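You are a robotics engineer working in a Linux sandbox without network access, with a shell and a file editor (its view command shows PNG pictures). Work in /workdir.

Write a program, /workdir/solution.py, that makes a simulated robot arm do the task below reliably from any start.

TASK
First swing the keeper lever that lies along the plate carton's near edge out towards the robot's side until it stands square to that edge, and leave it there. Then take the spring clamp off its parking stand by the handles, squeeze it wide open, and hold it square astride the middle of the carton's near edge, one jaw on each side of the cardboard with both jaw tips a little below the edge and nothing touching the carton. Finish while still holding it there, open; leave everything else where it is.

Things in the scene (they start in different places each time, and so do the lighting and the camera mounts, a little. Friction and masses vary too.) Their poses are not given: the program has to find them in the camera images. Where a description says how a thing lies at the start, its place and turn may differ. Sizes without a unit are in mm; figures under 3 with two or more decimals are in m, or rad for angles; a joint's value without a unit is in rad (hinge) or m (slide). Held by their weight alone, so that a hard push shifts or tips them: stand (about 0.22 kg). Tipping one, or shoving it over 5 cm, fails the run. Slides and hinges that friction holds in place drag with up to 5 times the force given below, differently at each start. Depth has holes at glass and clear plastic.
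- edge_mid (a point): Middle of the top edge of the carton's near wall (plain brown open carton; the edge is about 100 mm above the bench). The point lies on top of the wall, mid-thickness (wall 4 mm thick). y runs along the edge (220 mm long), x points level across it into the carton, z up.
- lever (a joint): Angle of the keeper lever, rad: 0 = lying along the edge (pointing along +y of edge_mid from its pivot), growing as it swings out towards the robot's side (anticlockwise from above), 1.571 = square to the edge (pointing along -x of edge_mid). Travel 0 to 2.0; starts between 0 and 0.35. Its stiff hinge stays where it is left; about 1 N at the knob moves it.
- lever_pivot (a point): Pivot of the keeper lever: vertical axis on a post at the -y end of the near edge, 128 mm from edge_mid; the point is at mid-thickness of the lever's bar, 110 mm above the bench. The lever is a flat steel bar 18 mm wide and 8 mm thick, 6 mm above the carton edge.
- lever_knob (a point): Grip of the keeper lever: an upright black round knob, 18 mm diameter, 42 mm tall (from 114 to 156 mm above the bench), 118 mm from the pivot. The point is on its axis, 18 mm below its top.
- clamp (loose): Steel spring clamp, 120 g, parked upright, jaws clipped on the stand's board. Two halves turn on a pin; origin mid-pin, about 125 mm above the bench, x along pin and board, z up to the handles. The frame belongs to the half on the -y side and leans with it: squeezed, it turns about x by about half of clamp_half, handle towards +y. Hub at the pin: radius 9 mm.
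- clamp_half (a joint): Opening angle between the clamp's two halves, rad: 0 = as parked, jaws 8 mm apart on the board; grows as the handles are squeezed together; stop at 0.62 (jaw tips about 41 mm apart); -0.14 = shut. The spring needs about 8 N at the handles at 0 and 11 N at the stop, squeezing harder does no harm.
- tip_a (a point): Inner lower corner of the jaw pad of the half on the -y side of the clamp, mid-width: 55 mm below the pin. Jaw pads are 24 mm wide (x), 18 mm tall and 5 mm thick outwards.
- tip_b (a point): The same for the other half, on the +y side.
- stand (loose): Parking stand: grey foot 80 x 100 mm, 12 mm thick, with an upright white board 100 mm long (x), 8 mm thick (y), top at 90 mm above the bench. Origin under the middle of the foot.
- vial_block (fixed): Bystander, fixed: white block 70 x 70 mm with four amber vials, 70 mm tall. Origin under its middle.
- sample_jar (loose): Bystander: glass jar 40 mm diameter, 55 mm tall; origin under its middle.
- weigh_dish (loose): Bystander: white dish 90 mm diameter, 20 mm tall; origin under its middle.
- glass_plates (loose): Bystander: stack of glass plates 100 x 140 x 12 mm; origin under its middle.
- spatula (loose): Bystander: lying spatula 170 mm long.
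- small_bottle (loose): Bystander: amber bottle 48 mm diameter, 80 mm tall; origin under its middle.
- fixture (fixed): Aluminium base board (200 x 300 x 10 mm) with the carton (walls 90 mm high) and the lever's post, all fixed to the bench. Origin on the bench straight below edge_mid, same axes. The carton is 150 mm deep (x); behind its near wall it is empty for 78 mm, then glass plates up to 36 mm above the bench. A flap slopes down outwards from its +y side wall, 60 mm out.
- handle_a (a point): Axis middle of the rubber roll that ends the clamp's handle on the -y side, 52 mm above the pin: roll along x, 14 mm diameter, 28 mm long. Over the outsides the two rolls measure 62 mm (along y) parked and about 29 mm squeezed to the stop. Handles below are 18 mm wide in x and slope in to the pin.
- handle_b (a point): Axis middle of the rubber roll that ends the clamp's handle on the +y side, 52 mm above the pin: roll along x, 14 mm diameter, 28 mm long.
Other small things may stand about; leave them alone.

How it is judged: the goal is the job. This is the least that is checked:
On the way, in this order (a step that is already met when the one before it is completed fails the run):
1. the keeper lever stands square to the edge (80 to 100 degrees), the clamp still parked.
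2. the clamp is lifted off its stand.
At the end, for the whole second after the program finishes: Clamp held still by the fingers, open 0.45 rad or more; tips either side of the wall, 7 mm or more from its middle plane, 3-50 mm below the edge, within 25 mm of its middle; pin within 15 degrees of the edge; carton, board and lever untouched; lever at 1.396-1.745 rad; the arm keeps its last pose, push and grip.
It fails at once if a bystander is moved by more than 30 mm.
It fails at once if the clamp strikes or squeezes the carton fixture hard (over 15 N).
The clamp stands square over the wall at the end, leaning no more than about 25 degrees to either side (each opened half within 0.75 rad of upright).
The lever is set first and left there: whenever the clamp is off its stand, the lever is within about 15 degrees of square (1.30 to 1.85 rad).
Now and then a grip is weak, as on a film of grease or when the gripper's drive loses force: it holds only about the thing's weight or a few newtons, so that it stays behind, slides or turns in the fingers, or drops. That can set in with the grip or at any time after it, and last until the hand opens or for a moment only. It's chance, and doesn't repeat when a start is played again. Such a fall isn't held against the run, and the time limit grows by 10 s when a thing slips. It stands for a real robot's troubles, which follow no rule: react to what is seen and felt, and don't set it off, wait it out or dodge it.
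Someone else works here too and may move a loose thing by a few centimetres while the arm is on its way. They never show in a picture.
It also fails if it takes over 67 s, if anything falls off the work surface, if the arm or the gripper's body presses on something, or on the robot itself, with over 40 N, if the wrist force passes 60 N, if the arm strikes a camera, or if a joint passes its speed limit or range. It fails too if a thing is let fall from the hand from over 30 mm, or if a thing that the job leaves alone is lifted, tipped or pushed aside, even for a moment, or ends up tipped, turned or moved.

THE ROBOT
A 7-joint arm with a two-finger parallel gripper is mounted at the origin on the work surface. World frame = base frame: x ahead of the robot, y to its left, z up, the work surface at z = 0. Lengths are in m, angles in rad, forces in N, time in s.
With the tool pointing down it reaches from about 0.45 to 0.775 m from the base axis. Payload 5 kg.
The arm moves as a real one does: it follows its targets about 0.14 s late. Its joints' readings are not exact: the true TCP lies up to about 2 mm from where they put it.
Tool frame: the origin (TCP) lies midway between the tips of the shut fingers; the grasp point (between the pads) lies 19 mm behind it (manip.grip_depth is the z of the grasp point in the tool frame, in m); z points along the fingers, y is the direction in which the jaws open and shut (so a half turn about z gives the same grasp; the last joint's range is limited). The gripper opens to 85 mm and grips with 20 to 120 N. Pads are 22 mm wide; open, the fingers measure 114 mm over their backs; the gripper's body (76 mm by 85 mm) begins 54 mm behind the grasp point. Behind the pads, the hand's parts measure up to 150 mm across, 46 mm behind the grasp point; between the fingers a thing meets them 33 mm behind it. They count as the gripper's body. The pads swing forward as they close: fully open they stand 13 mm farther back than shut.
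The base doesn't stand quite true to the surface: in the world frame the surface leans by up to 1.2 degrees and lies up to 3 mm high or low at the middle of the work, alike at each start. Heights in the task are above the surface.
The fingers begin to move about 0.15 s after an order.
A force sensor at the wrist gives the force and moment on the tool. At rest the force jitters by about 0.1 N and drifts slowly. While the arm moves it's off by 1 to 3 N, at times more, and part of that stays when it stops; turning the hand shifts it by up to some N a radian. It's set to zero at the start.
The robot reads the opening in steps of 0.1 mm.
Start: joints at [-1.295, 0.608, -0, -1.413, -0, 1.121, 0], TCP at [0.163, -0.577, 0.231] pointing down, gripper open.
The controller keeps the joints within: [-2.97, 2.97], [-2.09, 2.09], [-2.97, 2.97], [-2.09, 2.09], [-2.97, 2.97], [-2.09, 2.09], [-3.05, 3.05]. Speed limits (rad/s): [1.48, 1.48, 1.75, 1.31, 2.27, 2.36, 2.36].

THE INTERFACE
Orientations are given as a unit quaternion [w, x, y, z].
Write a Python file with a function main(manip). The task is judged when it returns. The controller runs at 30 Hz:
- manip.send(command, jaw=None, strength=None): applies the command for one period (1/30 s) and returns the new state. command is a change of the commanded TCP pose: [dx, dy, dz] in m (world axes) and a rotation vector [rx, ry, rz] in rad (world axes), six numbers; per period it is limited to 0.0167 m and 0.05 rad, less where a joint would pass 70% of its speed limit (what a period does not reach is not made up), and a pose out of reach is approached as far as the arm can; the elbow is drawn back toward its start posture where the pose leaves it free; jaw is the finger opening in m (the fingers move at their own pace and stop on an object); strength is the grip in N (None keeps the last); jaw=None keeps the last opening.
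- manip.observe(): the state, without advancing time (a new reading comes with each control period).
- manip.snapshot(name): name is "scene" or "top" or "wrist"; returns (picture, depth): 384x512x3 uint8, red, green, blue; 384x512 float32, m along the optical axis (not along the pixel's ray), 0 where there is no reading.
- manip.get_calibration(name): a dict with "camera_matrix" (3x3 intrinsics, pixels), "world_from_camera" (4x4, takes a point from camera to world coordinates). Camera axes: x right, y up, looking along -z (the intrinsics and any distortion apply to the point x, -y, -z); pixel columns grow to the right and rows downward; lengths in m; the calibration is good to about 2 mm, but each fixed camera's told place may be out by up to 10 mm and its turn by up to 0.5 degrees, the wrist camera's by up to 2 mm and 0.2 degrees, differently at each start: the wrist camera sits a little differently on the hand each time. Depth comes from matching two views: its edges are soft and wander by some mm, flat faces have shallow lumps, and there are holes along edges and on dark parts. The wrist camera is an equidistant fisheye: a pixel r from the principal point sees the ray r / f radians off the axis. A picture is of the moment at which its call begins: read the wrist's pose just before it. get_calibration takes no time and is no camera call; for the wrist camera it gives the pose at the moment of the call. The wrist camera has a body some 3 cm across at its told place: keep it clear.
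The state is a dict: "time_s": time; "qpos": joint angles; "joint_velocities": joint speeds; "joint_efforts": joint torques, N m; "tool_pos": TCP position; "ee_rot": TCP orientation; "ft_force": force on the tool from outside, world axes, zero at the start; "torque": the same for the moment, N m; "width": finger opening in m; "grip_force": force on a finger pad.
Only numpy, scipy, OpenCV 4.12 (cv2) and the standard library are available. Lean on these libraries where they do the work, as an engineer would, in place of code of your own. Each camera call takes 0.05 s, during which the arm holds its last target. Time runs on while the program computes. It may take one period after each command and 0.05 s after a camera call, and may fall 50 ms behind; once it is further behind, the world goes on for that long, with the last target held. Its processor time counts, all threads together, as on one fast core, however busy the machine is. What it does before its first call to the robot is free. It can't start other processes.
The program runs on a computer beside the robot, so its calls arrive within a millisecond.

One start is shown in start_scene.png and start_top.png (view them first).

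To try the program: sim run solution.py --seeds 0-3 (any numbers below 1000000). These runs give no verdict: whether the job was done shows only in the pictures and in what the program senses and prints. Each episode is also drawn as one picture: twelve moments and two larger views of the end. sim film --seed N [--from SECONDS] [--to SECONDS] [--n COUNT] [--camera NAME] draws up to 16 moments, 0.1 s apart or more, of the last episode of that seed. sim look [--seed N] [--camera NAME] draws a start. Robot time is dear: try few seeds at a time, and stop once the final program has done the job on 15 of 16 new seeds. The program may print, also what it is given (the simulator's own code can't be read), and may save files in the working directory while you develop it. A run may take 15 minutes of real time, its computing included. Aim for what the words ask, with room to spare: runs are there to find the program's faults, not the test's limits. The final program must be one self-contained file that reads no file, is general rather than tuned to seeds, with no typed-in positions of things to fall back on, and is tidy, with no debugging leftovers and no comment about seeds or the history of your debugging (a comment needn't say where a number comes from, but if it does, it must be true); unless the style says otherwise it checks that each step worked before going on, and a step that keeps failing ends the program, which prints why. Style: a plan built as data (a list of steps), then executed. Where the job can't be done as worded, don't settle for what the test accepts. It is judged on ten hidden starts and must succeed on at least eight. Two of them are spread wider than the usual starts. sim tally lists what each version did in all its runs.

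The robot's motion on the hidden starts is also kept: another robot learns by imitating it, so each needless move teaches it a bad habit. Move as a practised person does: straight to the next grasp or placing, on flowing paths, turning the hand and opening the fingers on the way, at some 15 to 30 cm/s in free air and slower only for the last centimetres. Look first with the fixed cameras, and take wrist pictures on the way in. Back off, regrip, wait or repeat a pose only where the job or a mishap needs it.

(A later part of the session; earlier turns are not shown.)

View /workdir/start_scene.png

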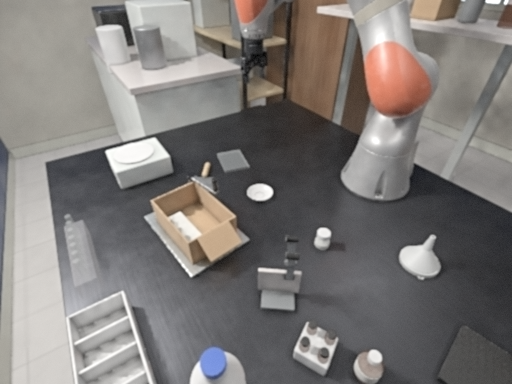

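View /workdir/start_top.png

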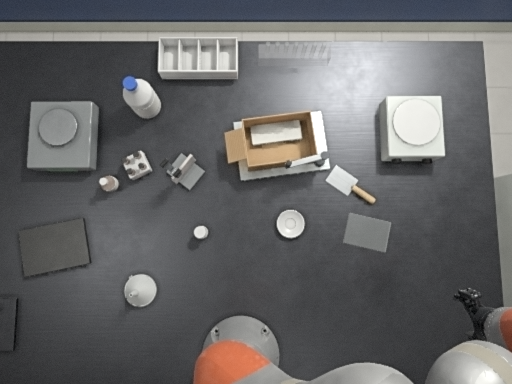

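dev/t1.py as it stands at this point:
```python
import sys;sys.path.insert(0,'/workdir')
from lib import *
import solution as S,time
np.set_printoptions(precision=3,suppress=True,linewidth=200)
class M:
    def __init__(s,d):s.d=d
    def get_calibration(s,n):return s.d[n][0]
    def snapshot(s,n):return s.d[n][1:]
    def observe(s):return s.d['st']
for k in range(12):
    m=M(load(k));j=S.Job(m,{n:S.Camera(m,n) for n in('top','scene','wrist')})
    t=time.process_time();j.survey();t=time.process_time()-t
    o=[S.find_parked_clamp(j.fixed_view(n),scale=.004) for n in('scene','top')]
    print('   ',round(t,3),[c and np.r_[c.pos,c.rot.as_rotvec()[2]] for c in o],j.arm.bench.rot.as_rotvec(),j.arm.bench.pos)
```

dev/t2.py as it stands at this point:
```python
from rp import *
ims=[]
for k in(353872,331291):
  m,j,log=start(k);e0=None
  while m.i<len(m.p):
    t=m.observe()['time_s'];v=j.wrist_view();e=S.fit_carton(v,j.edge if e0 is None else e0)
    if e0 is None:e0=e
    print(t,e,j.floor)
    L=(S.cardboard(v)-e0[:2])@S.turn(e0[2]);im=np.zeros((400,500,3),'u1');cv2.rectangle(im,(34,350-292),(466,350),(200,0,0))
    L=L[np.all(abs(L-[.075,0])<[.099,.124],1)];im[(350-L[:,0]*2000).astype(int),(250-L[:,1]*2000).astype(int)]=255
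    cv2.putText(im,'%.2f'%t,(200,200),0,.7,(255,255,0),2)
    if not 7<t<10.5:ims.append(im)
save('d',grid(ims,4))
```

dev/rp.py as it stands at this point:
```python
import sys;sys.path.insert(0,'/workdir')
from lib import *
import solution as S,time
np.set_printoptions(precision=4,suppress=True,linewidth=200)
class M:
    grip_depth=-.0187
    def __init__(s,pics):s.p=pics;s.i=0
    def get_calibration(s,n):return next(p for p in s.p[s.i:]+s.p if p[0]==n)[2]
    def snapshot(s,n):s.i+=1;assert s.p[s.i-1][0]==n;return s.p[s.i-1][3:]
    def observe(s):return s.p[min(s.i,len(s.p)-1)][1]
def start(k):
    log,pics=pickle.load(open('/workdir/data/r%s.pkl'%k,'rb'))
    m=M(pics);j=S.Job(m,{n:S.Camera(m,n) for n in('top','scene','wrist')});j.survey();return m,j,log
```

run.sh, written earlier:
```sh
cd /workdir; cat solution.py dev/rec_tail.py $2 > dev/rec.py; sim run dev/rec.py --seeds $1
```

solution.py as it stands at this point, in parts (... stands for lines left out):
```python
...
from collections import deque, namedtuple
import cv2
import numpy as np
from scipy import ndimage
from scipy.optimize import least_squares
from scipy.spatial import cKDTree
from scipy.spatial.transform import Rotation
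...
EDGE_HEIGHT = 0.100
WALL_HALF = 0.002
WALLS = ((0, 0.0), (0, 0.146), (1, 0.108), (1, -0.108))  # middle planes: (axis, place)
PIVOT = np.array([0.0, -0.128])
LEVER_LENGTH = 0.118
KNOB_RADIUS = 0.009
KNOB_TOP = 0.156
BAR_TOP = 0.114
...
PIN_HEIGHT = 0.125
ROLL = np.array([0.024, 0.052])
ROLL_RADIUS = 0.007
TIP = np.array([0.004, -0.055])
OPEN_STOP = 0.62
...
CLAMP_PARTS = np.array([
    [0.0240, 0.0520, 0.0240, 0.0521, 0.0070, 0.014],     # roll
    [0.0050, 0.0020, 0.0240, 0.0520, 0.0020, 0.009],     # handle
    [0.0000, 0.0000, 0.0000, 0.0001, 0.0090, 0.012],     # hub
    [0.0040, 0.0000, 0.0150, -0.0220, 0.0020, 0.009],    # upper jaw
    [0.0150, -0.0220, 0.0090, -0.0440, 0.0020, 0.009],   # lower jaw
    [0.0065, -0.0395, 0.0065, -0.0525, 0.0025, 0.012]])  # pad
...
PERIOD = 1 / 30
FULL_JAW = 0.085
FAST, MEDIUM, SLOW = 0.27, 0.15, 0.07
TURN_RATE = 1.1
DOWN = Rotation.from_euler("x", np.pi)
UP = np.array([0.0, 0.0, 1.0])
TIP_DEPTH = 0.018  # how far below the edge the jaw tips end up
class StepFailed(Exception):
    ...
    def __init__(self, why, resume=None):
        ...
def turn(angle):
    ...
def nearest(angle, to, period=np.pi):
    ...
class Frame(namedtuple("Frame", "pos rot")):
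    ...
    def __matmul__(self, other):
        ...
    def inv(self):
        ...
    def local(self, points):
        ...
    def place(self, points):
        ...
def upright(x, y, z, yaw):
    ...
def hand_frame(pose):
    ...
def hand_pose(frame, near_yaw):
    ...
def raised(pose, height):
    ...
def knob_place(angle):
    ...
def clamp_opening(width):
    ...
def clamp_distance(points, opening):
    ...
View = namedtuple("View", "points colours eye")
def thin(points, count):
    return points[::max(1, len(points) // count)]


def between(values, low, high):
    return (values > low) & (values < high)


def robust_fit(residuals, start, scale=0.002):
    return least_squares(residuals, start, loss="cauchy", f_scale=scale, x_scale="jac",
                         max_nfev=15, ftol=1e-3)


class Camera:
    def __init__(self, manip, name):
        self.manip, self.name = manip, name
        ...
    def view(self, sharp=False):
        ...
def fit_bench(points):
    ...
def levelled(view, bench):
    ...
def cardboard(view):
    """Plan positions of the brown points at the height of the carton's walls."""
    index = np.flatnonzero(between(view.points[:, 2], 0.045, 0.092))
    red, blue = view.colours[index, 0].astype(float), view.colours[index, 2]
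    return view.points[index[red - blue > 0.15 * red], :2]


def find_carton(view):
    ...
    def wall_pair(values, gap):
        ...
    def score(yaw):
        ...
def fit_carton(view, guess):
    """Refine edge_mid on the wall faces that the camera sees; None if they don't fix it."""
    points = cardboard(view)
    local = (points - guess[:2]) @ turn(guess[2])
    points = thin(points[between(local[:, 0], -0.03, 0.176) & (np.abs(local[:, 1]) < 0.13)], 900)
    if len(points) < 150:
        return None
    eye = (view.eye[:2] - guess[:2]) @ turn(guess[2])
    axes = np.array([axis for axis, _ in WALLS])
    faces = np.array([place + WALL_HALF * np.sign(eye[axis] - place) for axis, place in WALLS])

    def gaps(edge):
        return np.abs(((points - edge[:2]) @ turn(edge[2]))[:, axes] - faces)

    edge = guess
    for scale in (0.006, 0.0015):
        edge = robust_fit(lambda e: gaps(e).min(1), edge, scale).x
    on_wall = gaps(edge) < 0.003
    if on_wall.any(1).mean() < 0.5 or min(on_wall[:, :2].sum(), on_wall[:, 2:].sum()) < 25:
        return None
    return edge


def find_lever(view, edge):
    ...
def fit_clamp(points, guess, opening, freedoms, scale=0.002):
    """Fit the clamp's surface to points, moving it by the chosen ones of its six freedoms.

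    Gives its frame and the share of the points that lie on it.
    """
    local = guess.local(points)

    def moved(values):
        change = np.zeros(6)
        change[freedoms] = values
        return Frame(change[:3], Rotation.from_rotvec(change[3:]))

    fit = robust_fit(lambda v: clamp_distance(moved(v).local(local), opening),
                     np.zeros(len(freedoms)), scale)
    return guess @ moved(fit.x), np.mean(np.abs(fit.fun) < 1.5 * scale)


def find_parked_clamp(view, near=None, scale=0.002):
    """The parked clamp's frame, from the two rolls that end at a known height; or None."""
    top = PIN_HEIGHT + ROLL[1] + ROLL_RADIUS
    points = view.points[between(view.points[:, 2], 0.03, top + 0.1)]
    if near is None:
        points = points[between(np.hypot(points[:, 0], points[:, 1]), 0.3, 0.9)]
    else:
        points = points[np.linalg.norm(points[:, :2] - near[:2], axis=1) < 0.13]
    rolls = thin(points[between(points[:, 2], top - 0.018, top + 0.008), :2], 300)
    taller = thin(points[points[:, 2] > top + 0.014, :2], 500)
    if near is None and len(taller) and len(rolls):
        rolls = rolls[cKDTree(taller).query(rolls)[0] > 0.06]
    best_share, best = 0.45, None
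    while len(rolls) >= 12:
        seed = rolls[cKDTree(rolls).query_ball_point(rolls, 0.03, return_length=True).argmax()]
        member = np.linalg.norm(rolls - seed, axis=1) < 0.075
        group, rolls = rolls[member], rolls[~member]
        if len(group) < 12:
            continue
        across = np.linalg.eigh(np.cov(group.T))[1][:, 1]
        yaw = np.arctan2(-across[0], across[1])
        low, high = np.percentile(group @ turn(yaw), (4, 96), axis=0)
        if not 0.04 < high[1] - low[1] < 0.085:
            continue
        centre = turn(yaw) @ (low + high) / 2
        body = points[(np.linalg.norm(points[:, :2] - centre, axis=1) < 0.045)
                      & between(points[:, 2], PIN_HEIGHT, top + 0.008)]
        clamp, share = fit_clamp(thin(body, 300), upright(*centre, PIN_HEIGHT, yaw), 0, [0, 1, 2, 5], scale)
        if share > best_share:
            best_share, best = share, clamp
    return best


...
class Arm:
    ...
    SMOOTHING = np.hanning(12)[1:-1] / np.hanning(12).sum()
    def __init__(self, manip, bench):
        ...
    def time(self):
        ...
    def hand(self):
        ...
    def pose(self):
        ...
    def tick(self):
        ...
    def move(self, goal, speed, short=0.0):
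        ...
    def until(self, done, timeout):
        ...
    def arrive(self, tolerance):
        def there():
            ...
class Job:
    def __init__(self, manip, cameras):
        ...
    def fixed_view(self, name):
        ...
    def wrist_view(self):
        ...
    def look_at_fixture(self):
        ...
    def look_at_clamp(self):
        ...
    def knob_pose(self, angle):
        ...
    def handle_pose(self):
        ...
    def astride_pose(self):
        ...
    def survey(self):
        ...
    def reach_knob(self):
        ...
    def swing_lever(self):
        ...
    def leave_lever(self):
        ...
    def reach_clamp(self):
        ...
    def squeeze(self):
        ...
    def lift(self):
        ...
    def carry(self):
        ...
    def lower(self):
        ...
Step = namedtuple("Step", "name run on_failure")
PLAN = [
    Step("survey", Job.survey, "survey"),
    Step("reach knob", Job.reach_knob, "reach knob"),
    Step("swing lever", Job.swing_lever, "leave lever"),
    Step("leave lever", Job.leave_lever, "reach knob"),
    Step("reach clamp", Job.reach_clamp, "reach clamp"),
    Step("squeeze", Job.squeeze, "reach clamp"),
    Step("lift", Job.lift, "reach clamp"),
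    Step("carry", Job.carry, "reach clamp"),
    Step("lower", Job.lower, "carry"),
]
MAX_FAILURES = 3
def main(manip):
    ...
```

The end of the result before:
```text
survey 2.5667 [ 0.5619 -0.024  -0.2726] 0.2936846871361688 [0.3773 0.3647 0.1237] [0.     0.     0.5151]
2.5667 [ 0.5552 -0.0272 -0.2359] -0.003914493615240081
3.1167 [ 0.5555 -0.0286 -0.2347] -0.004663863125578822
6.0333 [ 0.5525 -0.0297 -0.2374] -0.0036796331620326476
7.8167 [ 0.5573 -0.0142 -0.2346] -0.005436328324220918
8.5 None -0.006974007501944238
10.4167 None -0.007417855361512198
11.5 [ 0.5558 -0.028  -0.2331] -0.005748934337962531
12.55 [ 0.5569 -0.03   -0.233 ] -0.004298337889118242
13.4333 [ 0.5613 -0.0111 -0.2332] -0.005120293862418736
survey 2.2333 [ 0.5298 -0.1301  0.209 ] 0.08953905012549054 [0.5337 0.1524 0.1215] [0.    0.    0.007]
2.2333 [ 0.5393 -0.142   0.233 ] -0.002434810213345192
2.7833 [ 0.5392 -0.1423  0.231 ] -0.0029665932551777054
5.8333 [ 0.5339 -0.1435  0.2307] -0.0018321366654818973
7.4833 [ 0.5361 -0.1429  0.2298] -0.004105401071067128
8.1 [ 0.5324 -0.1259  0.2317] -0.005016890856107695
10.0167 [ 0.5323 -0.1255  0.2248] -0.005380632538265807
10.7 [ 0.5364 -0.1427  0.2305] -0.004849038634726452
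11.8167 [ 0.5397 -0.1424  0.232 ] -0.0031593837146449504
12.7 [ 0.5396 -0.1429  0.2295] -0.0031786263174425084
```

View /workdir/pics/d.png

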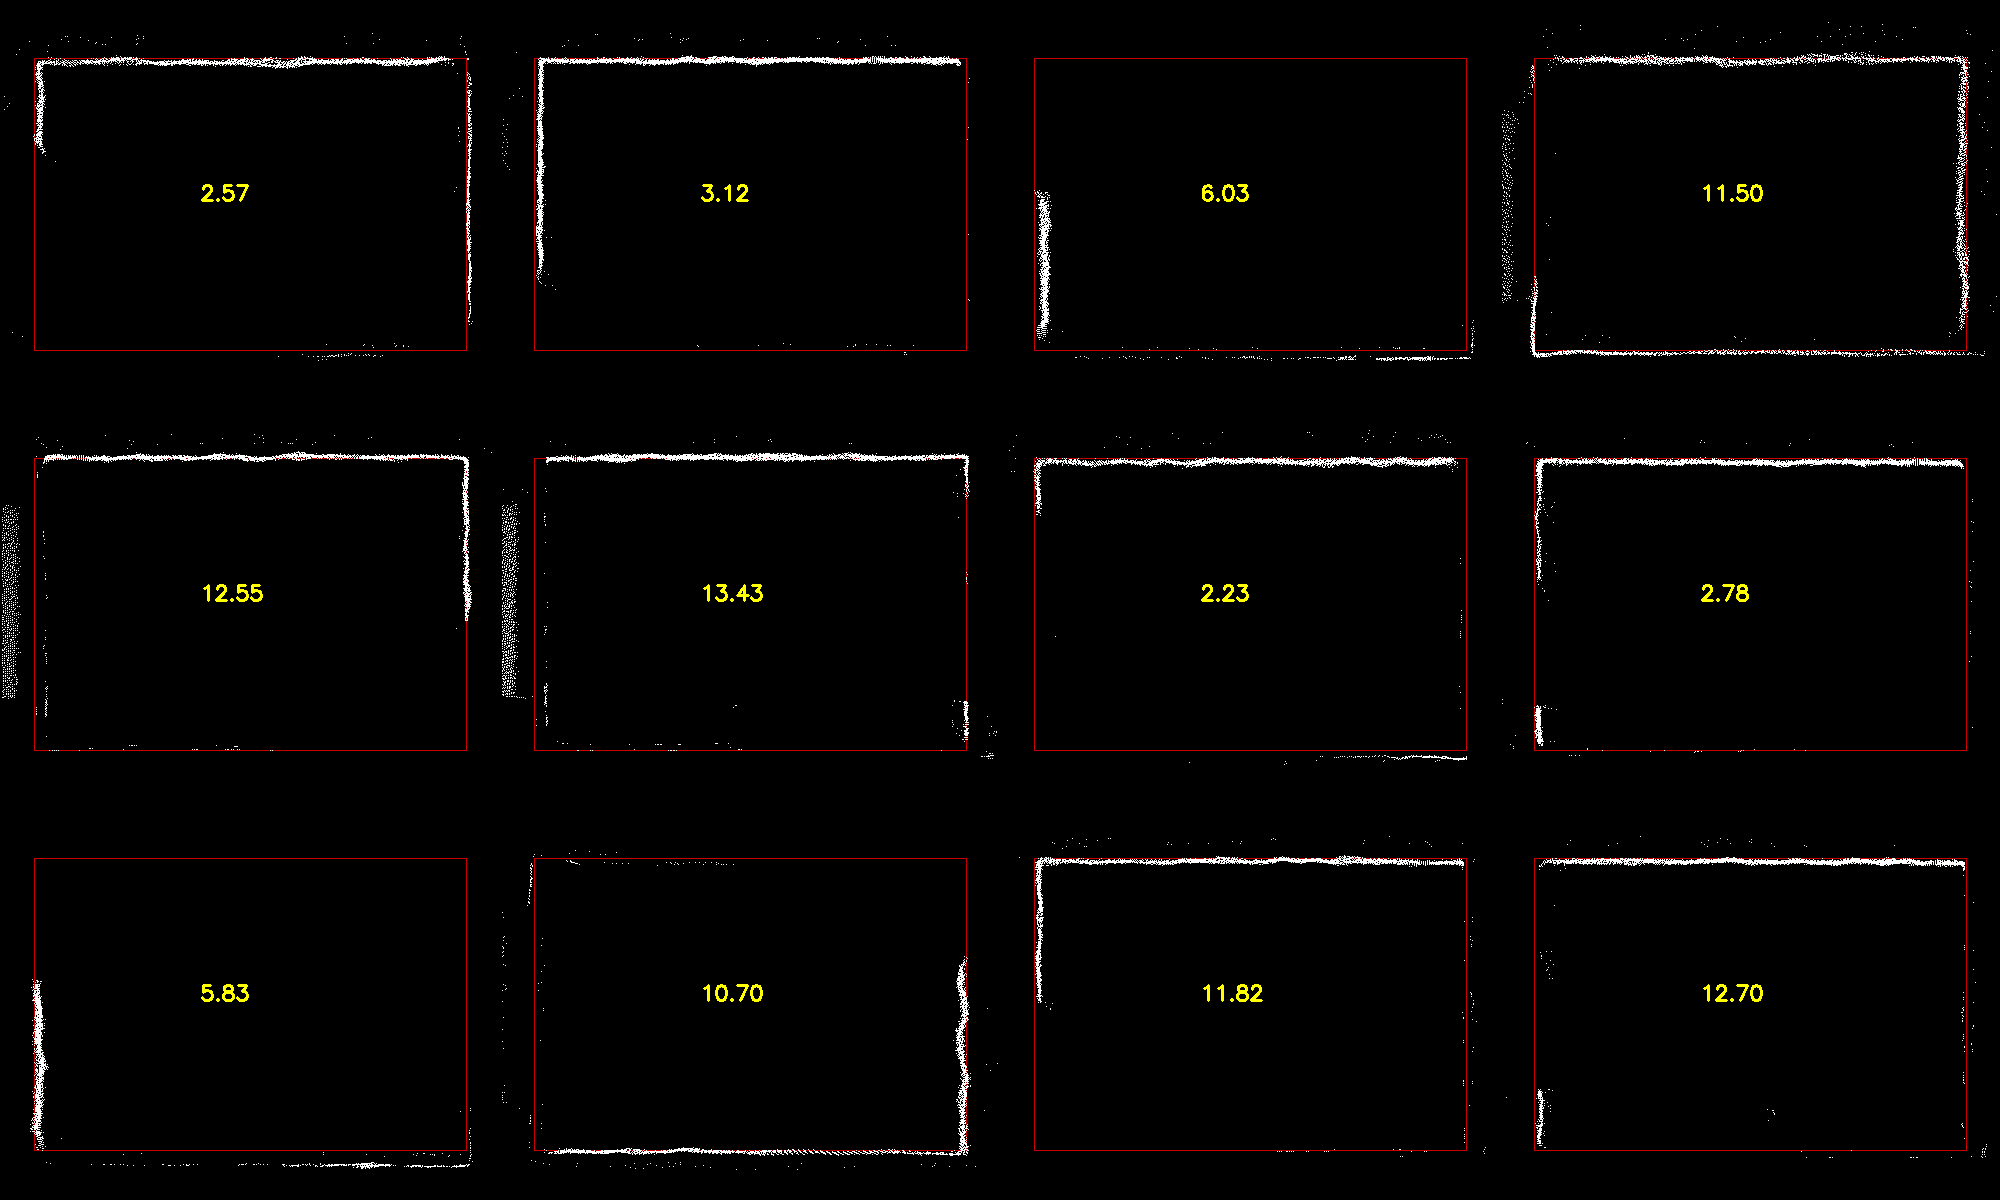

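```bash
cd /workdir; sed -i 's/between(view.points\[:, 2\], 0.045, 0.092)/between(view.points[:, 2], 0.042, 0.082)/; s/(np.abs(local\[:, 1\]) < 0.13)/(np.abs(local[:, 1]) < 0.126)/' solution.py; cd dev; python3 t1.py | grep survey; python3 t2.py; cat > t3.py <<'E'
from rp import *
ims=[]
for k in(353872,331291):
  m,j,log=start(k)
  while m.i<len(m.p):
    s=m.observe();j.arm.state=s;h=j.arm.hand();v=S.levelled(j.cameras['wrist'].view(sharp=True),j.arm.bench)
    if s['grip_force']<20:continue
    L=h.local(v.points);L=L[np.all(abs(L-[0,0,.035])<[.04,.04,.075],1)];L=L[(L[:,2]>.003)|(abs(L[:,1])<.009)]
    g=S.Frame(np.r_[0,0,.036],S.DOWN);op=S.clamp_opening(s['width'])
    t=time.process_time();c,sh=S.fit_clamp(S.thin(L,400),g,op,[0,1,2,3,4]);t=time.process_time()-t
    print(s['time_s'],len(L),op,c.pos,(g.rot.inv()*c.rot).as_rotvec(),sh,t)
    Q=c.local(L);im=np.zeros((600,800,3),'u1')
    yy,zz=np.meshgrid((np.arange(400)-200)/4000,(300-np.arange(600))/4000)
    im[:,:400,2]=(S.clamp_distance(np.c_[0*yy.ravel(),yy.ravel(),zz.ravel()],op)<0).reshape(600,400)*200
    Q=Q[np.all(abs(Q)<[.049,.049,.074],1)]
    for a,o in((1,200),(0,600)):im[(300-Q[:,2]*4000).astype(int),(o+Q[:,a]*4000).astype(int)]=255
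    ims.append(im)
save('d',grid(ims[:4],2))
E
python3 t3.py
```

View /workdir/pics/d.png

```text
survey 0.2 [ 0.562 -0.03  -0.237] 0.28209500810819443 [0.377 0.365 0.123] [0.    0.    0.493]
survey 0.2 [ 0.575 -0.12  -0.224] 0.24502183967308125 [0.437 0.35  0.123] [0.    0.    0.147]
survey 0.2 [ 0.53  -0.129  0.223] 0.10485993502963044 [0.534 0.153 0.122] [0.    0.    0.027]
survey 0.2 [ 0.561 -0.134  0.042] 0.032231800736374355 [0.407 0.292 0.123] [0.   0.   0.27]
survey 0.2 [ 0.584 -0.19  -0.191] 0.19058967261085244 [0.535 0.298 0.122] [ 0.     0.    -0.513]
survey 0.2 [ 0.68  -0.003 -0.032] 0.3465209426715774 [0.559 0.326 0.123] [0.    0.    0.055]
survey 0.2 [ 0.565  0.    -0.125] 0.02684212732031105 [0.351 0.361 0.124] [ 0.     0.    -0.413]
survey 0.2 [ 0.633 -0.146  0.146] 0.3209708742544981 [0.484 0.312 0.122] [ 0.     0.    -0.551]
survey 0.2 [ 0.642 -0.159 -0.126] 0.1008453464265811 [0.563 0.17  0.123] [0.    0.    0.405]
survey 0.2 [ 0.526 -0.142  0.124] 0.26434862367059464 [0.66  0.214 0.122] [ 0.     0.    -0.385]
survey 0.2 [ 0.625 -0.204 -0.227] 0.0818386044842554 [0.375 0.354 0.123] [0.    0.    0.625]
survey 0.2 [ 0.581 -0.04  -0.169] 0.19976747222725985 [0.483 0.193 0.121] [ 0.     0.    -0.457]
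survey 2.5667 [ 0.5626 -0.0276 -0.2356] 0.30837337910426743 [0.3773 0.3647 0.1237] [0.     0.     0.5151]
2.5667 [ 0.5551 -0.0271 -0.2375] -0.003914493615240081
3.1167 [ 0.5555 -0.0286 -0.2347] -0.004663863125578822
6.0333 [ 0.5522 -0.0298 -0.2355] -0.0036796331620326476
7.8167 [ 0.5542 -0.0276 -0.2321] -0.005436328324220918
8.5 None -0.006974007501944238
10.4167 None -0.007417855361512198
11.5 [ 0.5557 -0.0283 -0.2318] -0.005748934337962531
12.55 [ 0.5568 -0.0302 -0.233 ] -0.004298337889118242
13.4333 [ 0.5567 -0.0302 -0.2329] -0.005120293862418736
survey 2.2333 [ 0.5301 -0.1306  0.2183] 0.09450143332581026 [0.5337 0.1524 0.1215] [0.    0.    0.007]
2.2333 [ 0.5391 -0.1416  0.2309] -0.002434810213345192
2.7833 [ 0.5393 -0.1423  0.2303] -0.0029665932551777054
5.8333 [ 0.5338 -0.1436  0.2308] -0.0018321366654818973
7.4833 [ 0.5361 -0.143   0.2287] -0.004105401071067128
8.1 [ 0.5363 -0.1433  0.2312] -0.005016890856107695
10.0167 [ 0.5363 -0.143   0.2262] -0.005380632538265807
10.7 [ 0.5363 -0.1428  0.229 ] -0.004849038634726452
11.8167 [ 0.5397 -0.1424  0.2324] -0.0031593837146449504
12.7 [ 0.5397 -0.1431  0.2298] -0.0031786263174425084
survey 2.5667 [ 0.5626 -0.0276 -0.2356] 0.30837337910426743 [0.3773 0.3647 0.1237] [0.     0.     0.5151]
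10.4167 3681 0.6680648345483388 [-0.0001 -0.0015  0.0395] [0.0372 0.0102 0.    ] 0.9144254278728606 0.12710860199999985
11.5 3450 0.6680648345483388 [-0.0006 -0.0015  0.0395] [0.0383 0.0206 0.    ] 1.0 0.061414497999999984
12.55 3522 0.6680648345483388 [-0.0003 -0.0015  0.0396] [0.037  0.0175 0.    ] 0.9977324263038548 0.08186446899999966
13.4333 3597 0.6680648345483388 [-0.0001 -0.0013  0.0396] [0.0316 0.0125 0.    ] 0.9711111111111111 0.11116406599999973
survey 2.2333 [ 0.5301 -0.1306  0.2183] 0.09450143332581026 [0.5337 0.1524 0.1215] [0.    0.    0.007]
10.0167 3849 0.6680648345483388 [-0.0002  0.0015  0.0392] [-0.0455  0.0129  0.    ] 0.9158878504672897 0.09325820400000051
10.7 3587 0.6680648345483388 [-0.0002  0.0011  0.0393] [-0.0417  0.0179  0.    ] 1.0 0.11156622800000005
11.8167 3521 0.6680648345483388 [-0.0003  0.0009  0.0392] [-0.0407  0.0161  0.    ] 0.9977324263038548 0.09392348999999989
12.7 3640 0.6680648345483388 [-0.0002  0.001   0.0393] [-0.0363  0.0159  0.    ] 0.9851851851851852 0.07852838400000017
```

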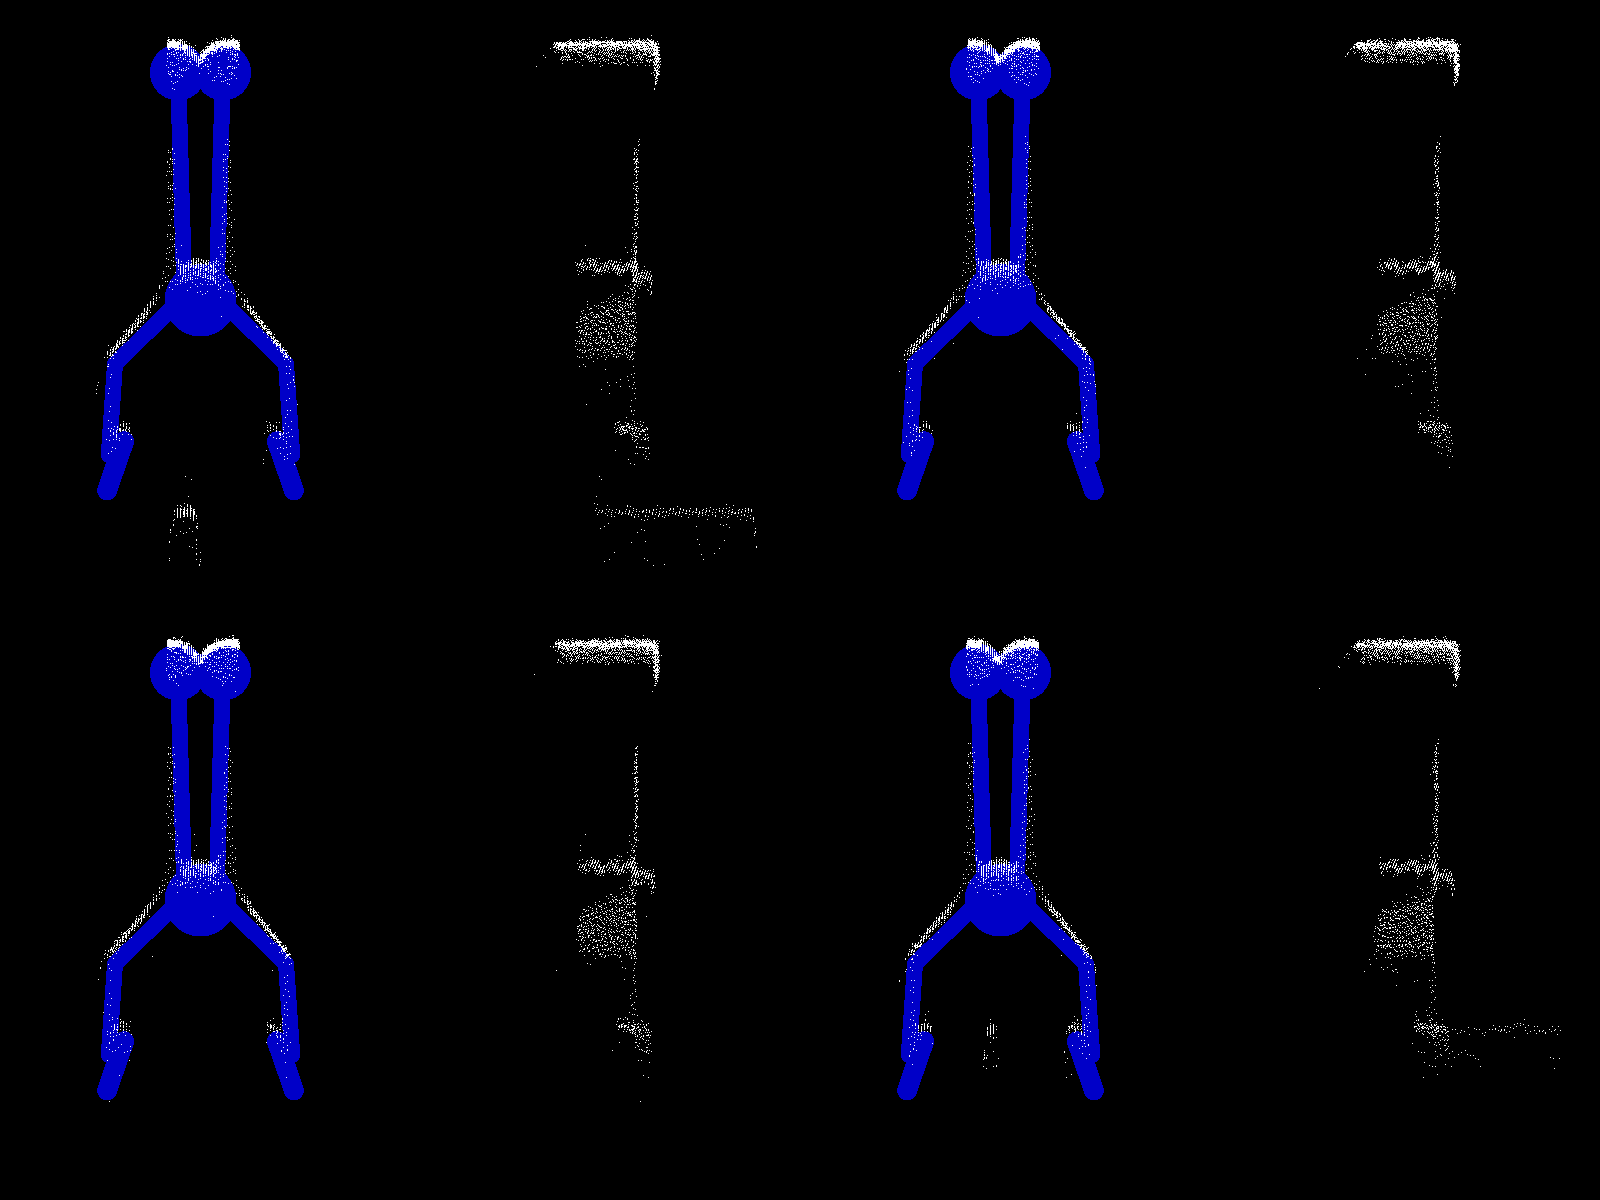

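```bash
cd /workdir; python3 - <<'E'
s=open('solution.py').read()
s=s.replace('''    def moved(values):
        change = np.zeros(6)
        change[freedoms] = values
        return Frame(change[:3], Rotation.from_rotvec(change[3:]))

    fit = robust_fit(lambda v: clamp_distance(moved(v).local(local), opening),
                     np.zeros(len(freedoms)), scale)
    return guess @ moved(fit.x), np.mean(np.abs(fit.fun) < 1.5 * scale)
''','''    spread = np.eye(6)[freedoms]

    def gaps(values):
        change = values @ spread
        return clamp_distance((local - change[:3]) @ cv2.Rodrigues(change[3:])[0], opening)

    fit = robust_fit(gaps, np.zeros(len(freedoms)), scale, ([0.001] * 3 + [0.03] * 3) @ spread.T)
    change = fit.x @ spread
    return guess @ Frame(change[:3], Rotation.from_rotvec(change[3:])), np.mean(np.abs(fit.fun) < 1.5 * scale)
''')
s=s.replace('''def robust_fit(residuals, start, scale=0.002):
    return least_squares(residuals, start, loss="cauchy", f_scale=scale, x_scale="jac",
                         max_nfev=15, ftol=1e-3)''','''def robust_fit(residuals, start, scale, units):
    """Least squares that shrugs off outliers; `units` are like-sized changes of the unknowns."""
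    fit = least_squares(lambda change: residuals(start + change * units), np.zeros(len(start)),
                        loss="cauchy", f_scale=scale, x_scale=3.0, max_nfev=12, ftol=5e-3)
    return start + fit.x * units, fit.fun''')
s=s.replace("robust_fit(lambda e: gaps(e).min(1), edge, scale).x","robust_fit(lambda e: gaps(e).min(1), edge, scale, [0.001, 0.001, 0.01])[0]")
s=s.replace("    fit = robust_fit(gaps, np","    values, left = robust_fit(gaps, np").replace("change = fit.x @ spread","change = values @ spread").replace("np.abs(fit.fun) < 1.5","np.abs(left) < 1.5")
s=s.replace("thin(body, 300)","thin(body, 200)")
open('solution.py','w').write(s)
E
cd dev; sed -i 's/S.thin(L,400)/S.thin(L,200)/' t3.py; python3 t3.py; python3 t2.py; python3 t1.py
cat > probe.py <<'E'

def _look(j,tag):
    a=j.arm;a.state=s=j.manip.observe();h=a.hand();v=levelled(j.cameras['wrist'].view(sharp=True),a.bench)
    L=h.local(v.points);L=L[np.all(abs(L-[0,0,.035])<[.04,.04,.075],1)];L=L[(L[:,2]>.003)|(abs(L[:,1])<.009)]
    if len(L)<20: print(tag,'none');return
    g=Frame(np.r_[0,0,.038],DOWN);c,sh=fit_clamp(thin(L,200),g,clamp_opening(s['width']),[0,1,2,3,4])
    print(tag,s['width'],s['grip_force'],c.pos,(g.rot.inv()*c.rot).as_rotvec(),round(sh,2))
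def _wrap(st):
    def run(j):
        st.run(j)
        if st.name in('squeeze','lift','carry','lower'):_look(j,'  HELD')
        if st.name=='lower':
            if not .022<j.arm.state['width']<.031:
                for n in('top','scene'):j.cameras[n].view()
    return st._replace(run=run)
PLAN=[_wrap(s) for s in PLAN]
E
cd ..; sed -i 's/0.0, 60.0/0.0, 45.0/' solution.py; bash dev/run.sh 2-11 dev/probe.py | grep -v -E "^    (survey|reach|swing|leave|squeeze|lift|carry|lower) [0-9a-z]|drawn"
```

```text
survey 2.5667 [ 0.5626 -0.0276 -0.2356] 0.30837337910426743 [0.3774 0.3647 0.1238] [0.     0.     0.5151]
10.4167 3681 0.6680648345483388 [-0.0005 -0.0013  0.0395] [0.0341 0.0177 0.    ] 0.9170731707317074 0.05003233099999993
11.5 3450 0.6680648345483388 [-0.0003 -0.0014  0.0395] [0.0352 0.0199 0.    ] 1.0 0.04950746600000011
12.55 3522 0.6680648345483388 [-0.0003 -0.0014  0.0396] [0.0354 0.0136 0.    ] 0.9951923076923077 0.06589538299999997
13.4333 3597 0.6680648345483388 [-0.0005 -0.0011  0.0394] [0.0384 0.0183 0.    ] 0.9764150943396226 0.08993523000000003
survey 2.2333 [ 0.5301 -0.1306  0.2183] 0.09450143332581026 [0.5332 0.1525 0.1217] [ 0.      0.     -0.0096]
10.0167 3849 0.6680648345483388 [-0.0001  0.0013  0.039 ] [-0.0409  0.0088  0.    ] 0.9261083743842364 0.0650341929999998
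10.7 3587 0.6680648345483388 [-0.0003  0.0013  0.0392] [-0.037   0.0163  0.    ] 0.995260663507109 0.06207923299999951
11.8167 3521 0.6680648345483388 [0.0001 0.0008 0.0392] [-0.0342  0.0081  0.    ] 0.9951923076923077 0.12665442199999966
12.7 3640 0.6680648345483388 [-0.0002  0.0012  0.0393] [-0.0344  0.0178  0.    ] 0.9802955665024631 0.04765956399999993
survey 2.5667 [ 0.5626 -0.0276 -0.2356] 0.30837337910426743 [0.3774 0.3647 0.1238] [0.     0.     0.5151]
2.5667 [ 0.5551 -0.0271 -0.2375] -0.003914493615240081
3.1167 [ 0.5555 -0.0286 -0.2347] -0.004663863125578822
6.0333 [ 0.5522 -0.0298 -0.2356] -0.0036796331620326476
7.8167 [ 0.5542 -0.0276 -0.2322] -0.005436328324220918
8.5 None -0.006974007501944238
10.4167 None -0.007417855361512198
11.5 [ 0.5557 -0.0283 -0.2317] -0.005748934337962531
12.55 [ 0.5568 -0.0302 -0.233 ] -0.004298337889118242
13.4333 [ 0.5567 -0.0302 -0.2329] -0.005120293862418736
survey 2.2333 [ 0.5301 -0.1306  0.2183] 0.09450143332581026 [0.5332 0.1525 0.1217] [ 0.      0.     -0.0096]
2.2333 [ 0.5391 -0.1416  0.2309] -0.002434810213345192
2.7833 [ 0.5393 -0.1423  0.2303] -0.0029665932551777054
5.8333 [ 0.5338 -0.1436  0.2308] -0.0018321366654818973
7.4833 [ 0.5361 -0.143   0.2287] -0.004105401071067128
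8.1 [ 0.5363 -0.1433  0.2313] -0.005016890856107695
10.0167 [ 0.5363 -0.143   0.2262] -0.005380632538265807
10.7 [ 0.5363 -0.1428  0.229 ] -0.004849038634726452
11.8167 [ 0.5397 -0.1424  0.2323] -0.0031593837146449504
12.7 [ 0.5397 -0.1431  0.2298] -0.0031786263174425084
survey 0.2 [ 0.562 -0.03  -0.237] 0.28209500810819443 [0.377 0.365 0.123] [0.    0.    0.493]
    0.243 [array([0.377, 0.365, 0.123, 0.493]), array([0.401, 0.367, 0.122, 0.425])] [ 0.017 -0.012  0.   ] [0.    0.    0.002]
survey 0.2 [ 0.575 -0.12  -0.224] 0.24502183967308125 [0.437 0.35  0.123] [0.    0.    0.147]
    0.226 [array([0.437, 0.35 , 0.123, 0.147]), array([0.443, 0.352, 0.124, 0.135])] [ 0.017 -0.01   0.   ] [-0.    -0.    -0.002]
survey 0.2 [ 0.53  -0.129  0.223] 0.10485993502963044 [0.533 0.153 0.122] [0.    0.    0.002]
    0.269 [array([0.533, 0.153, 0.122, 0.002]), array([ 0.526,  0.168,  0.119, -0.   ])] [ 0.017 -0.01   0.   ] [-0. -0. -0.]
survey 0.2 [ 0.561 -0.134  0.042] 0.032231800736374355 [0.407 0.292 0.123] [0.   0.   0.27]
    0.304 [array([0.407, 0.292, 0.123, 0.27 ]), array([0.412, 0.287, 0.124, 0.123])] [ 0.017 -0.011  0.   ] [0. 0. 0.]
survey 0.2 [ 0.584 -0.19  -0.191] 0.19058967261085244 [0.535 0.299 0.122] [ 0.     0.    -0.506]
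    0.29 [array([ 0.535,  0.299,  0.122, -0.506]), array([ 0.555,  0.294,  0.124, -0.511])] [ 0.015 -0.008  0.   ] [-0.    -0.    -0.002]
survey 0.2 [ 0.68  -0.003 -0.032] 0.3465209426715774 [0.559 0.326 0.123] [0.    0.    0.056]
    0.272 [array([0.559, 0.326, 0.123, 0.056]), array([ 0.553,  0.322,  0.124, -0.011])] [ 0.017 -0.01   0.   ] [-0.    -0.    -0.001]
survey 0.2 [ 0.565  0.    -0.125] 0.02684212732031105 [0.351 0.361 0.124] [ 0.     0.    -0.414]
    0.285 [array([ 0.351,  0.361,  0.124, -0.414]), array([ 0.354,  0.371,  0.124, -0.455])] [ 0.015 -0.009  0.   ] [-0.    -0.    -0.004]
survey 0.2 [ 0.633 -0.146  0.146] 0.3209708742544981 [0.484 0.313 0.122] [ 0.     0.    -0.563]
    0.27 [array([ 0.484,  0.313,  0.122, -0.563]), array([ 0.478,  0.315,  0.12 , -0.406])] [ 0.016 -0.007  0.   ] [-0.    -0.    -0.001]
survey 0.2 [ 0.642 -0.159 -0.126] 0.1008453464265811 [0.563 0.17  0.123] [0.    0.    0.406]
    0.211 [array([0.563, 0.17 , 0.123, 0.406]), array([0.574, 0.169, 0.121, 0.441])] [ 0.017 -0.008  0.   ] [-0.    -0.    -0.002]
survey 0.2 [ 0.526 -0.142  0.124] 0.26434862367059464 [0.66  0.214 0.122] [ 0.     0.    -0.372]
    0.224 [array([ 0.66 ,  0.214,  0.122, -0.372]), array([ 0.681,  0.212,  0.119, -0.439])] [ 0.014 -0.009  0.   ] [-0.    -0.    -0.001]
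survey 0.2 [ 0.625 -0.204 -0.227] 0.0818386044842554 [0.375 0.354 0.123] [0.    0.    0.633]
    0.252 [array([0.375, 0.354, 0.123, 0.633]), array([0.37 , 0.364, 0.126, 0.762])] [ 0.016 -0.006  0.   ] [-0.    -0.    -0.002]
survey 0.2 [ 0.581 -0.04  -0.169] 0.19976747222725985 [0.483 0.194 0.121] [ 0.     0.    -0.482]
    0.319 [array([ 0.483,  0.194,  0.121, -0.482]), array([ 0.484,  0.186,  0.12 , -0.44 ])] [ 0.016 -0.011  0.   ] [-0.    -0.    -0.002]
seed 2: ran (15.17 s, 0.17 s of it while the program computed)
  peaks (forces smoothed over 0.04 s; joint_speed as a share of its limit): {'wrist_N': 6.22, 'joint_speed': 0.48}
  printed:
    fixture 2.2833 [ 0.575  -0.1864 -0.1984] 0.24268133935813685 -0.0013077854222860019
    fixture 2.8333 [ 0.575  -0.1867 -0.1993] 0.23116637828451983 -0.0014387039143310277
    fixture 5.75 [ 0.5707 -0.1882 -0.1958] 1.5460077928730174 -0.0007960683810687425
    clamp 7.9333 (array([0.5371, 0.2897, 0.1241]), array([ 0.    ,  0.    , -0.4221])) -0.003221839843921148
    clamp 8.5167 (array([0.5389, 0.2919, 0.1245]), array([ 0.    ,  0.    , -0.4491])) -0.0035205119614515014
      HELD 0.025875000000000002 48.59356999397278 [-0.0001  0.0023  0.0392] [-0.0299  0.012   0.    ] 0.91
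      HELD 0.025875000000000002 47.13800489902496 [0.     0.002  0.0391] [-0.0256  0.0128  0.    ] 0.92
    fixture 12.8333 [ 0.5758 -0.1871 -0.1978] 1.533659122794595 -0.0017054209833642997
      HELD 0.025875000000000002 47.15589702129364 [0.0002 0.0022 0.039 ] [-0.0282  0.0037  0.    ] 1.0
    fixture 13.7667 [ 0.5756 -0.1871 -0.1986] 1.5290876372277025 -0.001630211587976464
      HELD 0.025875000000000002 47.15715229511261 [0.0001 0.0017 0.0391] [-0.0294  0.0074  0.    ] 0.97
    Done.
    REC 346156
seed 3: ran (15.4 s, 0.27 s of it while the program computed)
  peaks (forces smoothed over 0.04 s; joint_speed as a share of its limit): {'wrist_N': 6.19, 'joint_speed': 0.6}
  printed:
    fixture 2.3083 [ 0.5609 -0.1259  0.0426] 0.06608471662739035 -0.0030053276980942746
    fixture 2.8583 [ 0.5616 -0.1274  0.0466] 0.047795375461310165 -0.0035531958287503026
    fixture 6.0083 [ 0.5582 -0.1276  0.0492] 1.5649162465997835 -0.0023620497097770754
    clamp 8.025 (array([0.4073, 0.2911, 0.1242]), array([0.    , 0.    , 0.2766])) -0.0049615978094943594
    clamp 8.7167 (array([0.4078, 0.2936, 0.1244]), array([0.    , 0.    , 0.2311])) -0.005821738948422655
      HELD 0.025875000000000002 48.68660867214203 [0.0002 0.002  0.0391] [-0.0242  0.0104  0.    ] 0.91
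      HELD 0.025875000000000002 47.18956232070923 [0.0002 0.0021 0.039 ] [-0.0356  0.0139  0.    ] 0.92
    fixture 12.9333 [ 0.5616 -0.1287  0.0487] 0.19062895847504624 -0.0032007056520239633
      HELD 0.025875000000000002 47.21548855304718 [-0.0003  0.0018  0.0389] [-0.0274  0.0228  0.    ] 1.0
    fixture 13.8667 [ 0.5616 -0.1282  0.0453] -0.016307089266103587 -0.003455071392398844
      HELD 0.025875000000000002 47.217376828193665 [0.0002 0.002  0.039 ] [-0.0326  0.0151  0.    ] 0.98
    Done.
    REC 358721
seed 4: ran (15.41 s, 0.17 s of it while the program computed)
  peaks (forces smoothed over 0.04 s; joint_speed as a share of its limit): {'wrist_N': 5.81, 'joint_speed': 0.51}
  printed:
    fixture 2.3333 [ 0.5838 -0.1209 -0.2034] 0.23030509223678194 -0.002689210227237398
    fixture 2.9167 [ 0.5844 -0.1218 -0.2029] 0.2276330566764108 -0.00329891189518235
    fixture 5.8667 [ 0.5809 -0.1217 -0.1966] 1.5526189994795365 -0.0024037295709822336
    clamp 8.0417 (array([0.4415, 0.3509, 0.1239]), array([0.    , 0.    , 0.1251])) -0.005055121720677101
    clamp 8.6917 (array([0.4431, 0.3524, 0.1243]), array([0.   , 0.   , 0.129])) -0.006113680318833475
      HELD 0.025875000000000002 48.45901072025299 [0.0004 0.0015 0.039 ] [-0.0277  0.0154  0.    ] 0.94
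      HELD 0.025875000000000002 47.096834778785706 [0.0004 0.0016 0.0391] [-0.0226  0.0157  0.    ] 0.94
    fixture 13.075 [ 0.5847 -0.1233 -0.2025] None -0.003629281138998996
      HELD 0.025875000000000002 47.10274815559387 [0.0005 0.0015 0.0391] [-0.0255  0.0119  0.    ] 1.0
    fixture 14.0083 [ 0.5846 -0.1232 -0.2022] -0.012864898262165555 -0.00367824438401844
      HELD 0.025875000000000002 47.1038281917572 [0.0004 0.0014 0.039 ] [-0.0312  0.0145  0.    ] 0.98
    Done.
    REC 333156
seed 5: ran (15.56 s, 0.33 s of it while the program computed)
  peaks (forces smoothed over 0.04 s; joint_speed as a share of its limit): {'wrist_N': 3.86, 'joint_speed': 0.49}
  printed:
    fixture 2.9083 [ 0.5676 -0.0024 -0.0997] 0.08305505494378573 -0.0022349227132298804
    fixture 3.4583 [ 0.568  -0.0018 -0.1029] 0.04234662163581842 -0.0024172368489538886
    fixture 6.6083 [ 0.5655 -0.0016 -0.0952] 1.5669504848898708 -0.0015541340447322721
    clamp 8.3917 (array([0.3494, 0.3664, 0.1252]), array([ 0.    ,  0.    , -0.4829])) -0.003631537281512616
    clamp 9.0083 (array([0.3493, 0.3657, 0.125 ]), array([ 0.    ,  0.    , -0.4899])) -0.003973801145078398
      HELD 0.025875000000000002 48.21662485599518 [0.0004 0.0007 0.0387] [0.0061 0.0122 0.    ] 0.91
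      HELD 0.025875000000000002 46.93714141845703 [0.0005 0.0004 0.0388] [0.0032 0.0096 0.    ] 0.93
    fixture 13.1583 [ 0.568  -0.0026 -0.1004] 1.5508959372804152 -0.002751389347813113
      HELD 0.025875000000000002 46.976428627967834 [0.0003 0.0002 0.0389] [0.0075 0.012  0.    ] 1.0
    fixture 14.0917 [ 0.5681 -0.0025 -0.1032] 1.5493145747594335 -0.00258176444619658
      HELD 0.025875000000000002 46.97676122188568 [0.0004 0.0008 0.0387] [-0.0016  0.0143  0.    ] 0.98
    Done.
    REC 343388
seed 6: ran (14.74 s, 0.07 s of it while the program computed)
  peaks (forces smoothed over 0.04 s; joint_speed as a share of its limit): {'wrist_N': 4.72, 'joint_speed': 0.6}
  printed:
    fixture 2.8167 [ 0.685   0.0042 -0.0503] 0.36288019885287126 -0.0036630980292839265
    fixture 3.4417 [ 0.6857  0.0036 -0.054 ] 0.36471077848716843 -0.00400516339871164
    fixture 6.225 [ 0.6823  0.0032 -0.0541] 1.568958635772986 -0.0032937914408785237
    clamp 7.8417 (array([0.5538, 0.3239, 0.1244]), array([0.    , 0.    , 0.0208])) -0.005526738589097806
    clamp 8.4583 (array([0.5551, 0.3257, 0.1247]), array([0.    , 0.    , 0.0005])) -0.006199041706914604
      HELD 0.025875000000000002 48.54892551898956 [0.     0.0022 0.0389] [-0.0344  0.0177  0.    ] 0.92
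      HELD 0.025875000000000002 47.091352343559265 [0.0001 0.002  0.0389] [-0.0204  0.0152  0.    ] 0.92
    fixture 12.4083 [ 0.6869  0.0009 -0.0604] None -0.00404958579939428
      HELD 0.025875000000000002 47.12183475494385 [0.     0.0017 0.0389] [-0.0241  0.0192  0.    ] 1.0
    fixture 13.3417 [ 0.687   0.0007 -0.0577] -0.01575866090789924 -0.004081681230734894
      HELD 0.025875000000000002 47.12395370006561 [0.0004 0.0019 0.039 ] [-0.0261  0.0111  0.    ] 0.97
    Done.
    REC 368749
seed 7: ran (14.47 s, 0.17 s of it while the program computed)
  peaks (forces smoothed over 0.04 s; joint_speed as a share of its limit): {'wrist_N': 5.08, 'joint_speed': 0.52}
  printed:
    fixture 2.3833 [ 0.6439 -0.1542 -0.133 ] 0.14738958609975347 -0.0022836643984359387
    fixture 2.9333 [ 0.6442 -0.1544 -0.1278] 0.1295411348417215 -0.00253606060205107
    fixture 5.95 [ 0.6397 -0.1534 -0.1342] 1.5735349002516736 -0.0014761223439877429
    clamp 7.5333 (array([0.5712, 0.1706, 0.1246]), array([0.    , 0.    , 0.4329])) -0.004110994718936979
    clamp 8.1833 (array([0.5702, 0.1677, 0.1254]), array([0.    , 0.    , 0.4395])) -0.005022782583061432
      HELD 0.025875000000000002 48.45110535621643 [-0.0001 -0.0017  0.0388] [0.0167 0.0217 0.    ] 0.91
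      HELD 0.025875000000000002 47.064775228500366 [ 0.0001 -0.0011  0.0388] [0.0145 0.0143 0.    ] 0.91
    fixture 11.9667 [ 0.6432 -0.1584 -0.1301] -0.12097708279096821 -0.0030626372716454336
      HELD 0.025875000000000002 47.081095576286316 [-0.0002 -0.0016  0.0388] [0.0197 0.0211 0.    ] 1.0
    fixture 12.95 [ 0.643  -0.158  -0.1288] 0.010655063321217802 -0.0028590361054459494
      HELD 0.025875000000000002 47.08264231681824 [-0.     -0.0014  0.0388] [0.0129 0.0176 0.    ] 0.94
    Done.
    REC 327189
seed 8: ran (15.27 s, 0.07 s of it while the program computed)
  peaks (forces smoothed over 0.04 s; joint_speed as a share of its limit): {'wrist_N': 4.58, 'joint_speed': 0.46}
  printed:
    fixture 2.2833 [ 0.6323 -0.1353  0.1461] 0.3420236212535449 -0.0013880270440998193
    fixture 2.8667 [ 0.6326 -0.1365  0.1514] 0.3244430947406562 -0.001589275195864117
    fixture 5.7167 [ 0.6288 -0.1377  0.1492] 1.5724078136625312 -0.001069917447465784
    clamp 7.9 (array([0.4762, 0.3154, 0.1247]), array([ 0.    ,  0.    , -0.5204])) -0.0035447310415967818
    clamp 8.5167 (array([0.4776, 0.3164, 0.1245]), array([ 0.   ,  0.   , -0.541])) -0.0039918910312330275
      HELD 0.025875000000000002 48.645270466804504 [0.0002 0.0022 0.039 ] [-0.0506  0.0083  0.    ] 0.92
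      HELD 0.025875000000000002 47.17854022979736 [-0.      0.0018  0.0388] [-0.0438  0.0108  0.    ] 0.93
    fixture 12.8667 [ 0.6331 -0.1367  0.1492] 1.5432500725887965 -0.0020036379312871177
      HELD 0.025875000000000002 47.197641134262085 [-0.0002  0.0019  0.0389] [-0.0501  0.0156  0.    ] 1.0
    fixture 13.8 [ 0.6331 -0.1371  0.1481] 1.5347813342556043 -0.0019247951629309387
      HELD 0.025875000000000002 47.19860315322876 [-0.0001  0.0019  0.0389] [-0.0444  0.0124  0.    ] 0.97
    Done.
    REC 365237
seed 9: ran (14.47 s)
  peaks (forces smoothed over 0.04 s; joint_speed as a share of its limit): {'wrist_N': 4.76, 'joint_speed': 0.49}
  printed:
    fixture 2.05 [ 0.5157 -0.1469  0.1441] 0.258004036556098 -0.001048963753958505
    fixture 2.5667 [ 0.5161 -0.1471  0.1472] 0.26331151682088416 -0.0015553436515524338
    fixture 5.4833 [ 0.5141 -0.1481  0.1506] 1.5639045938714442 -0.0010157770580945247
    clamp 7.5333 (array([0.6648, 0.2076, 0.1238]), array([ 0.    ,  0.    , -0.3326])) -0.0027456380825468586
    clamp 8.15 (array([0.6662, 0.2078, 0.1238]), array([ 0.   ,  0.   , -0.369])) -0.0031510148669271877
      HELD 0.025875000000000002 48.7591016292572 [0.0002 0.     0.0388] [0.0301 0.006  0.    ] 0.92
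      HELD 0.025875000000000002 47.26566195487976 [ 0.0002 -0.0005  0.039 ] [0.0232 0.0095 0.    ] 0.94
    fixture 12.1333 [ 0.5164 -0.1468  0.1455] 1.5462567528499387 -0.0016561372177277508
      HELD 0.025875000000000002 47.27370500564575 [ 0.     -0.0001  0.039 ] [0.0173 0.0141 0.    ] 1.0
    fixture 13.0667 [ 0.5166 -0.147   0.1436] 1.5456115700690354 -0.0016107898627497725
      HELD 0.025875000000000002 47.27441668510437 [ 0.0003 -0.0003  0.039 ] [0.0159 0.0083 0.    ] 0.97
    Done.
    REC 346219
seed 10: ran (13.95 s, 0.05 s of it while the program computed)
  peaks (forces smoothed over 0.04 s; joint_speed as a share of its limit): {'wrist_N': 5.04, 'joint_speed': 0.49}
  printed:
    fixture 2.5667 [ 0.5849 -0.0361 -0.17  ] 0.19610250707272675 -0.0031202821793642303
    fixture 3.15 [ 0.5856 -0.037  -0.1704] 0.19432698663381143 -0.0036511713562950563
    fixture 6.1333 [ 0.5792 -0.0368 -0.1599] 1.5356671516194593 -0.0027341698139749246
    clamp 7.35 (array([0.4869, 0.1842, 0.1234]), array([ 0.    ,  0.    , -0.3179])) -0.003918312262512371
    clamp 7.9333 (array([0.482 , 0.1887, 0.1243]), array([ 0.    ,  0.    , -0.4898])) -0.004856583368623616
      HELD 0.025875000000000002 48.355438113212585 [0.0002 0.0012 0.0391] [-0.0435  0.017   0.    ] 0.92
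      HELD 0.025875000000000002 46.94317281246185 [0.0002 0.0011 0.039 ] [-0.0417  0.0157  0.    ] 0.91
    fixture 11.6167 [ 0.5861 -0.0372 -0.1697] 1.538266398144728 -0.003915478388626586
      HELD 0.025875000000000002 46.99069261550903 [-0.      0.0011  0.0391] [-0.0409  0.025   0.    ] 1.0
    fixture 12.55 [ 0.5861 -0.0377 -0.1663] 1.5240024087485273 -0.004037570643233117
      HELD 0.025875000000000002 46.99123799800873 [0.0001 0.0013 0.039 ] [-0.043   0.0161  0.    ] 0.97
    Done.
    REC 370399
seed 11: ran (16.13 s)
  peaks (forces smoothed over 0.04 s; joint_speed as a share of its limit): {'wrist_N': 6.52, 'joint_speed': 0.49}
  printed:
    fixture 2.2167 [ 0.6341 -0.1982 -0.2316] 0.07882269820395474 -0.0008720844155554924
    fixture 2.8 [ 0.6347 -0.1991 -0.2299] 0.07100779012540202 -0.0012403787596571856
    fixture 5.8833 [ 0.6299 -0.2004 -0.2305] 1.5624534427680674 -0.0006112694181832966
    clamp 8.3 (array([0.3757, 0.3589, 0.1239]), array([0.    , 0.    , 0.7159])) -0.0029200885931129224
    clamp 8.95 (array([0.3773, 0.3605, 0.1244]), array([0.    , 0.    , 0.6697])) -0.0036157842757448834
      HELD 0.025875000000000002 48.39918315410614 [0.0002 0.0014 0.0393] [-0.0122  0.0179  0.    ] 0.9
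      HELD 0.025875000000000002 46.942816972732544 [-0.0002  0.0018  0.0391] [-0.0157  0.0168  0.    ] 0.91
    fixture 13.8 [ 0.6361 -0.2041 -0.2317] 1.4603887149468715 -0.0016606006743617886
      HELD 0.025875000000000002 46.96878790855408 [-0.0003  0.0015  0.0392] [-0.0182  0.0244  0.    ] 1.0
    fixture 14.7333 [ 0.6357 -0.2042 -0.2316] -0.012741887962625055 -0.001665860739997629
      HELD 0.025875000000000002 46.969642639160156 [0.0001 0.0016 0.0391] [-0.0103  0.0173  0.    ] 0.97
    Done.
    REC 338062
10 run
```

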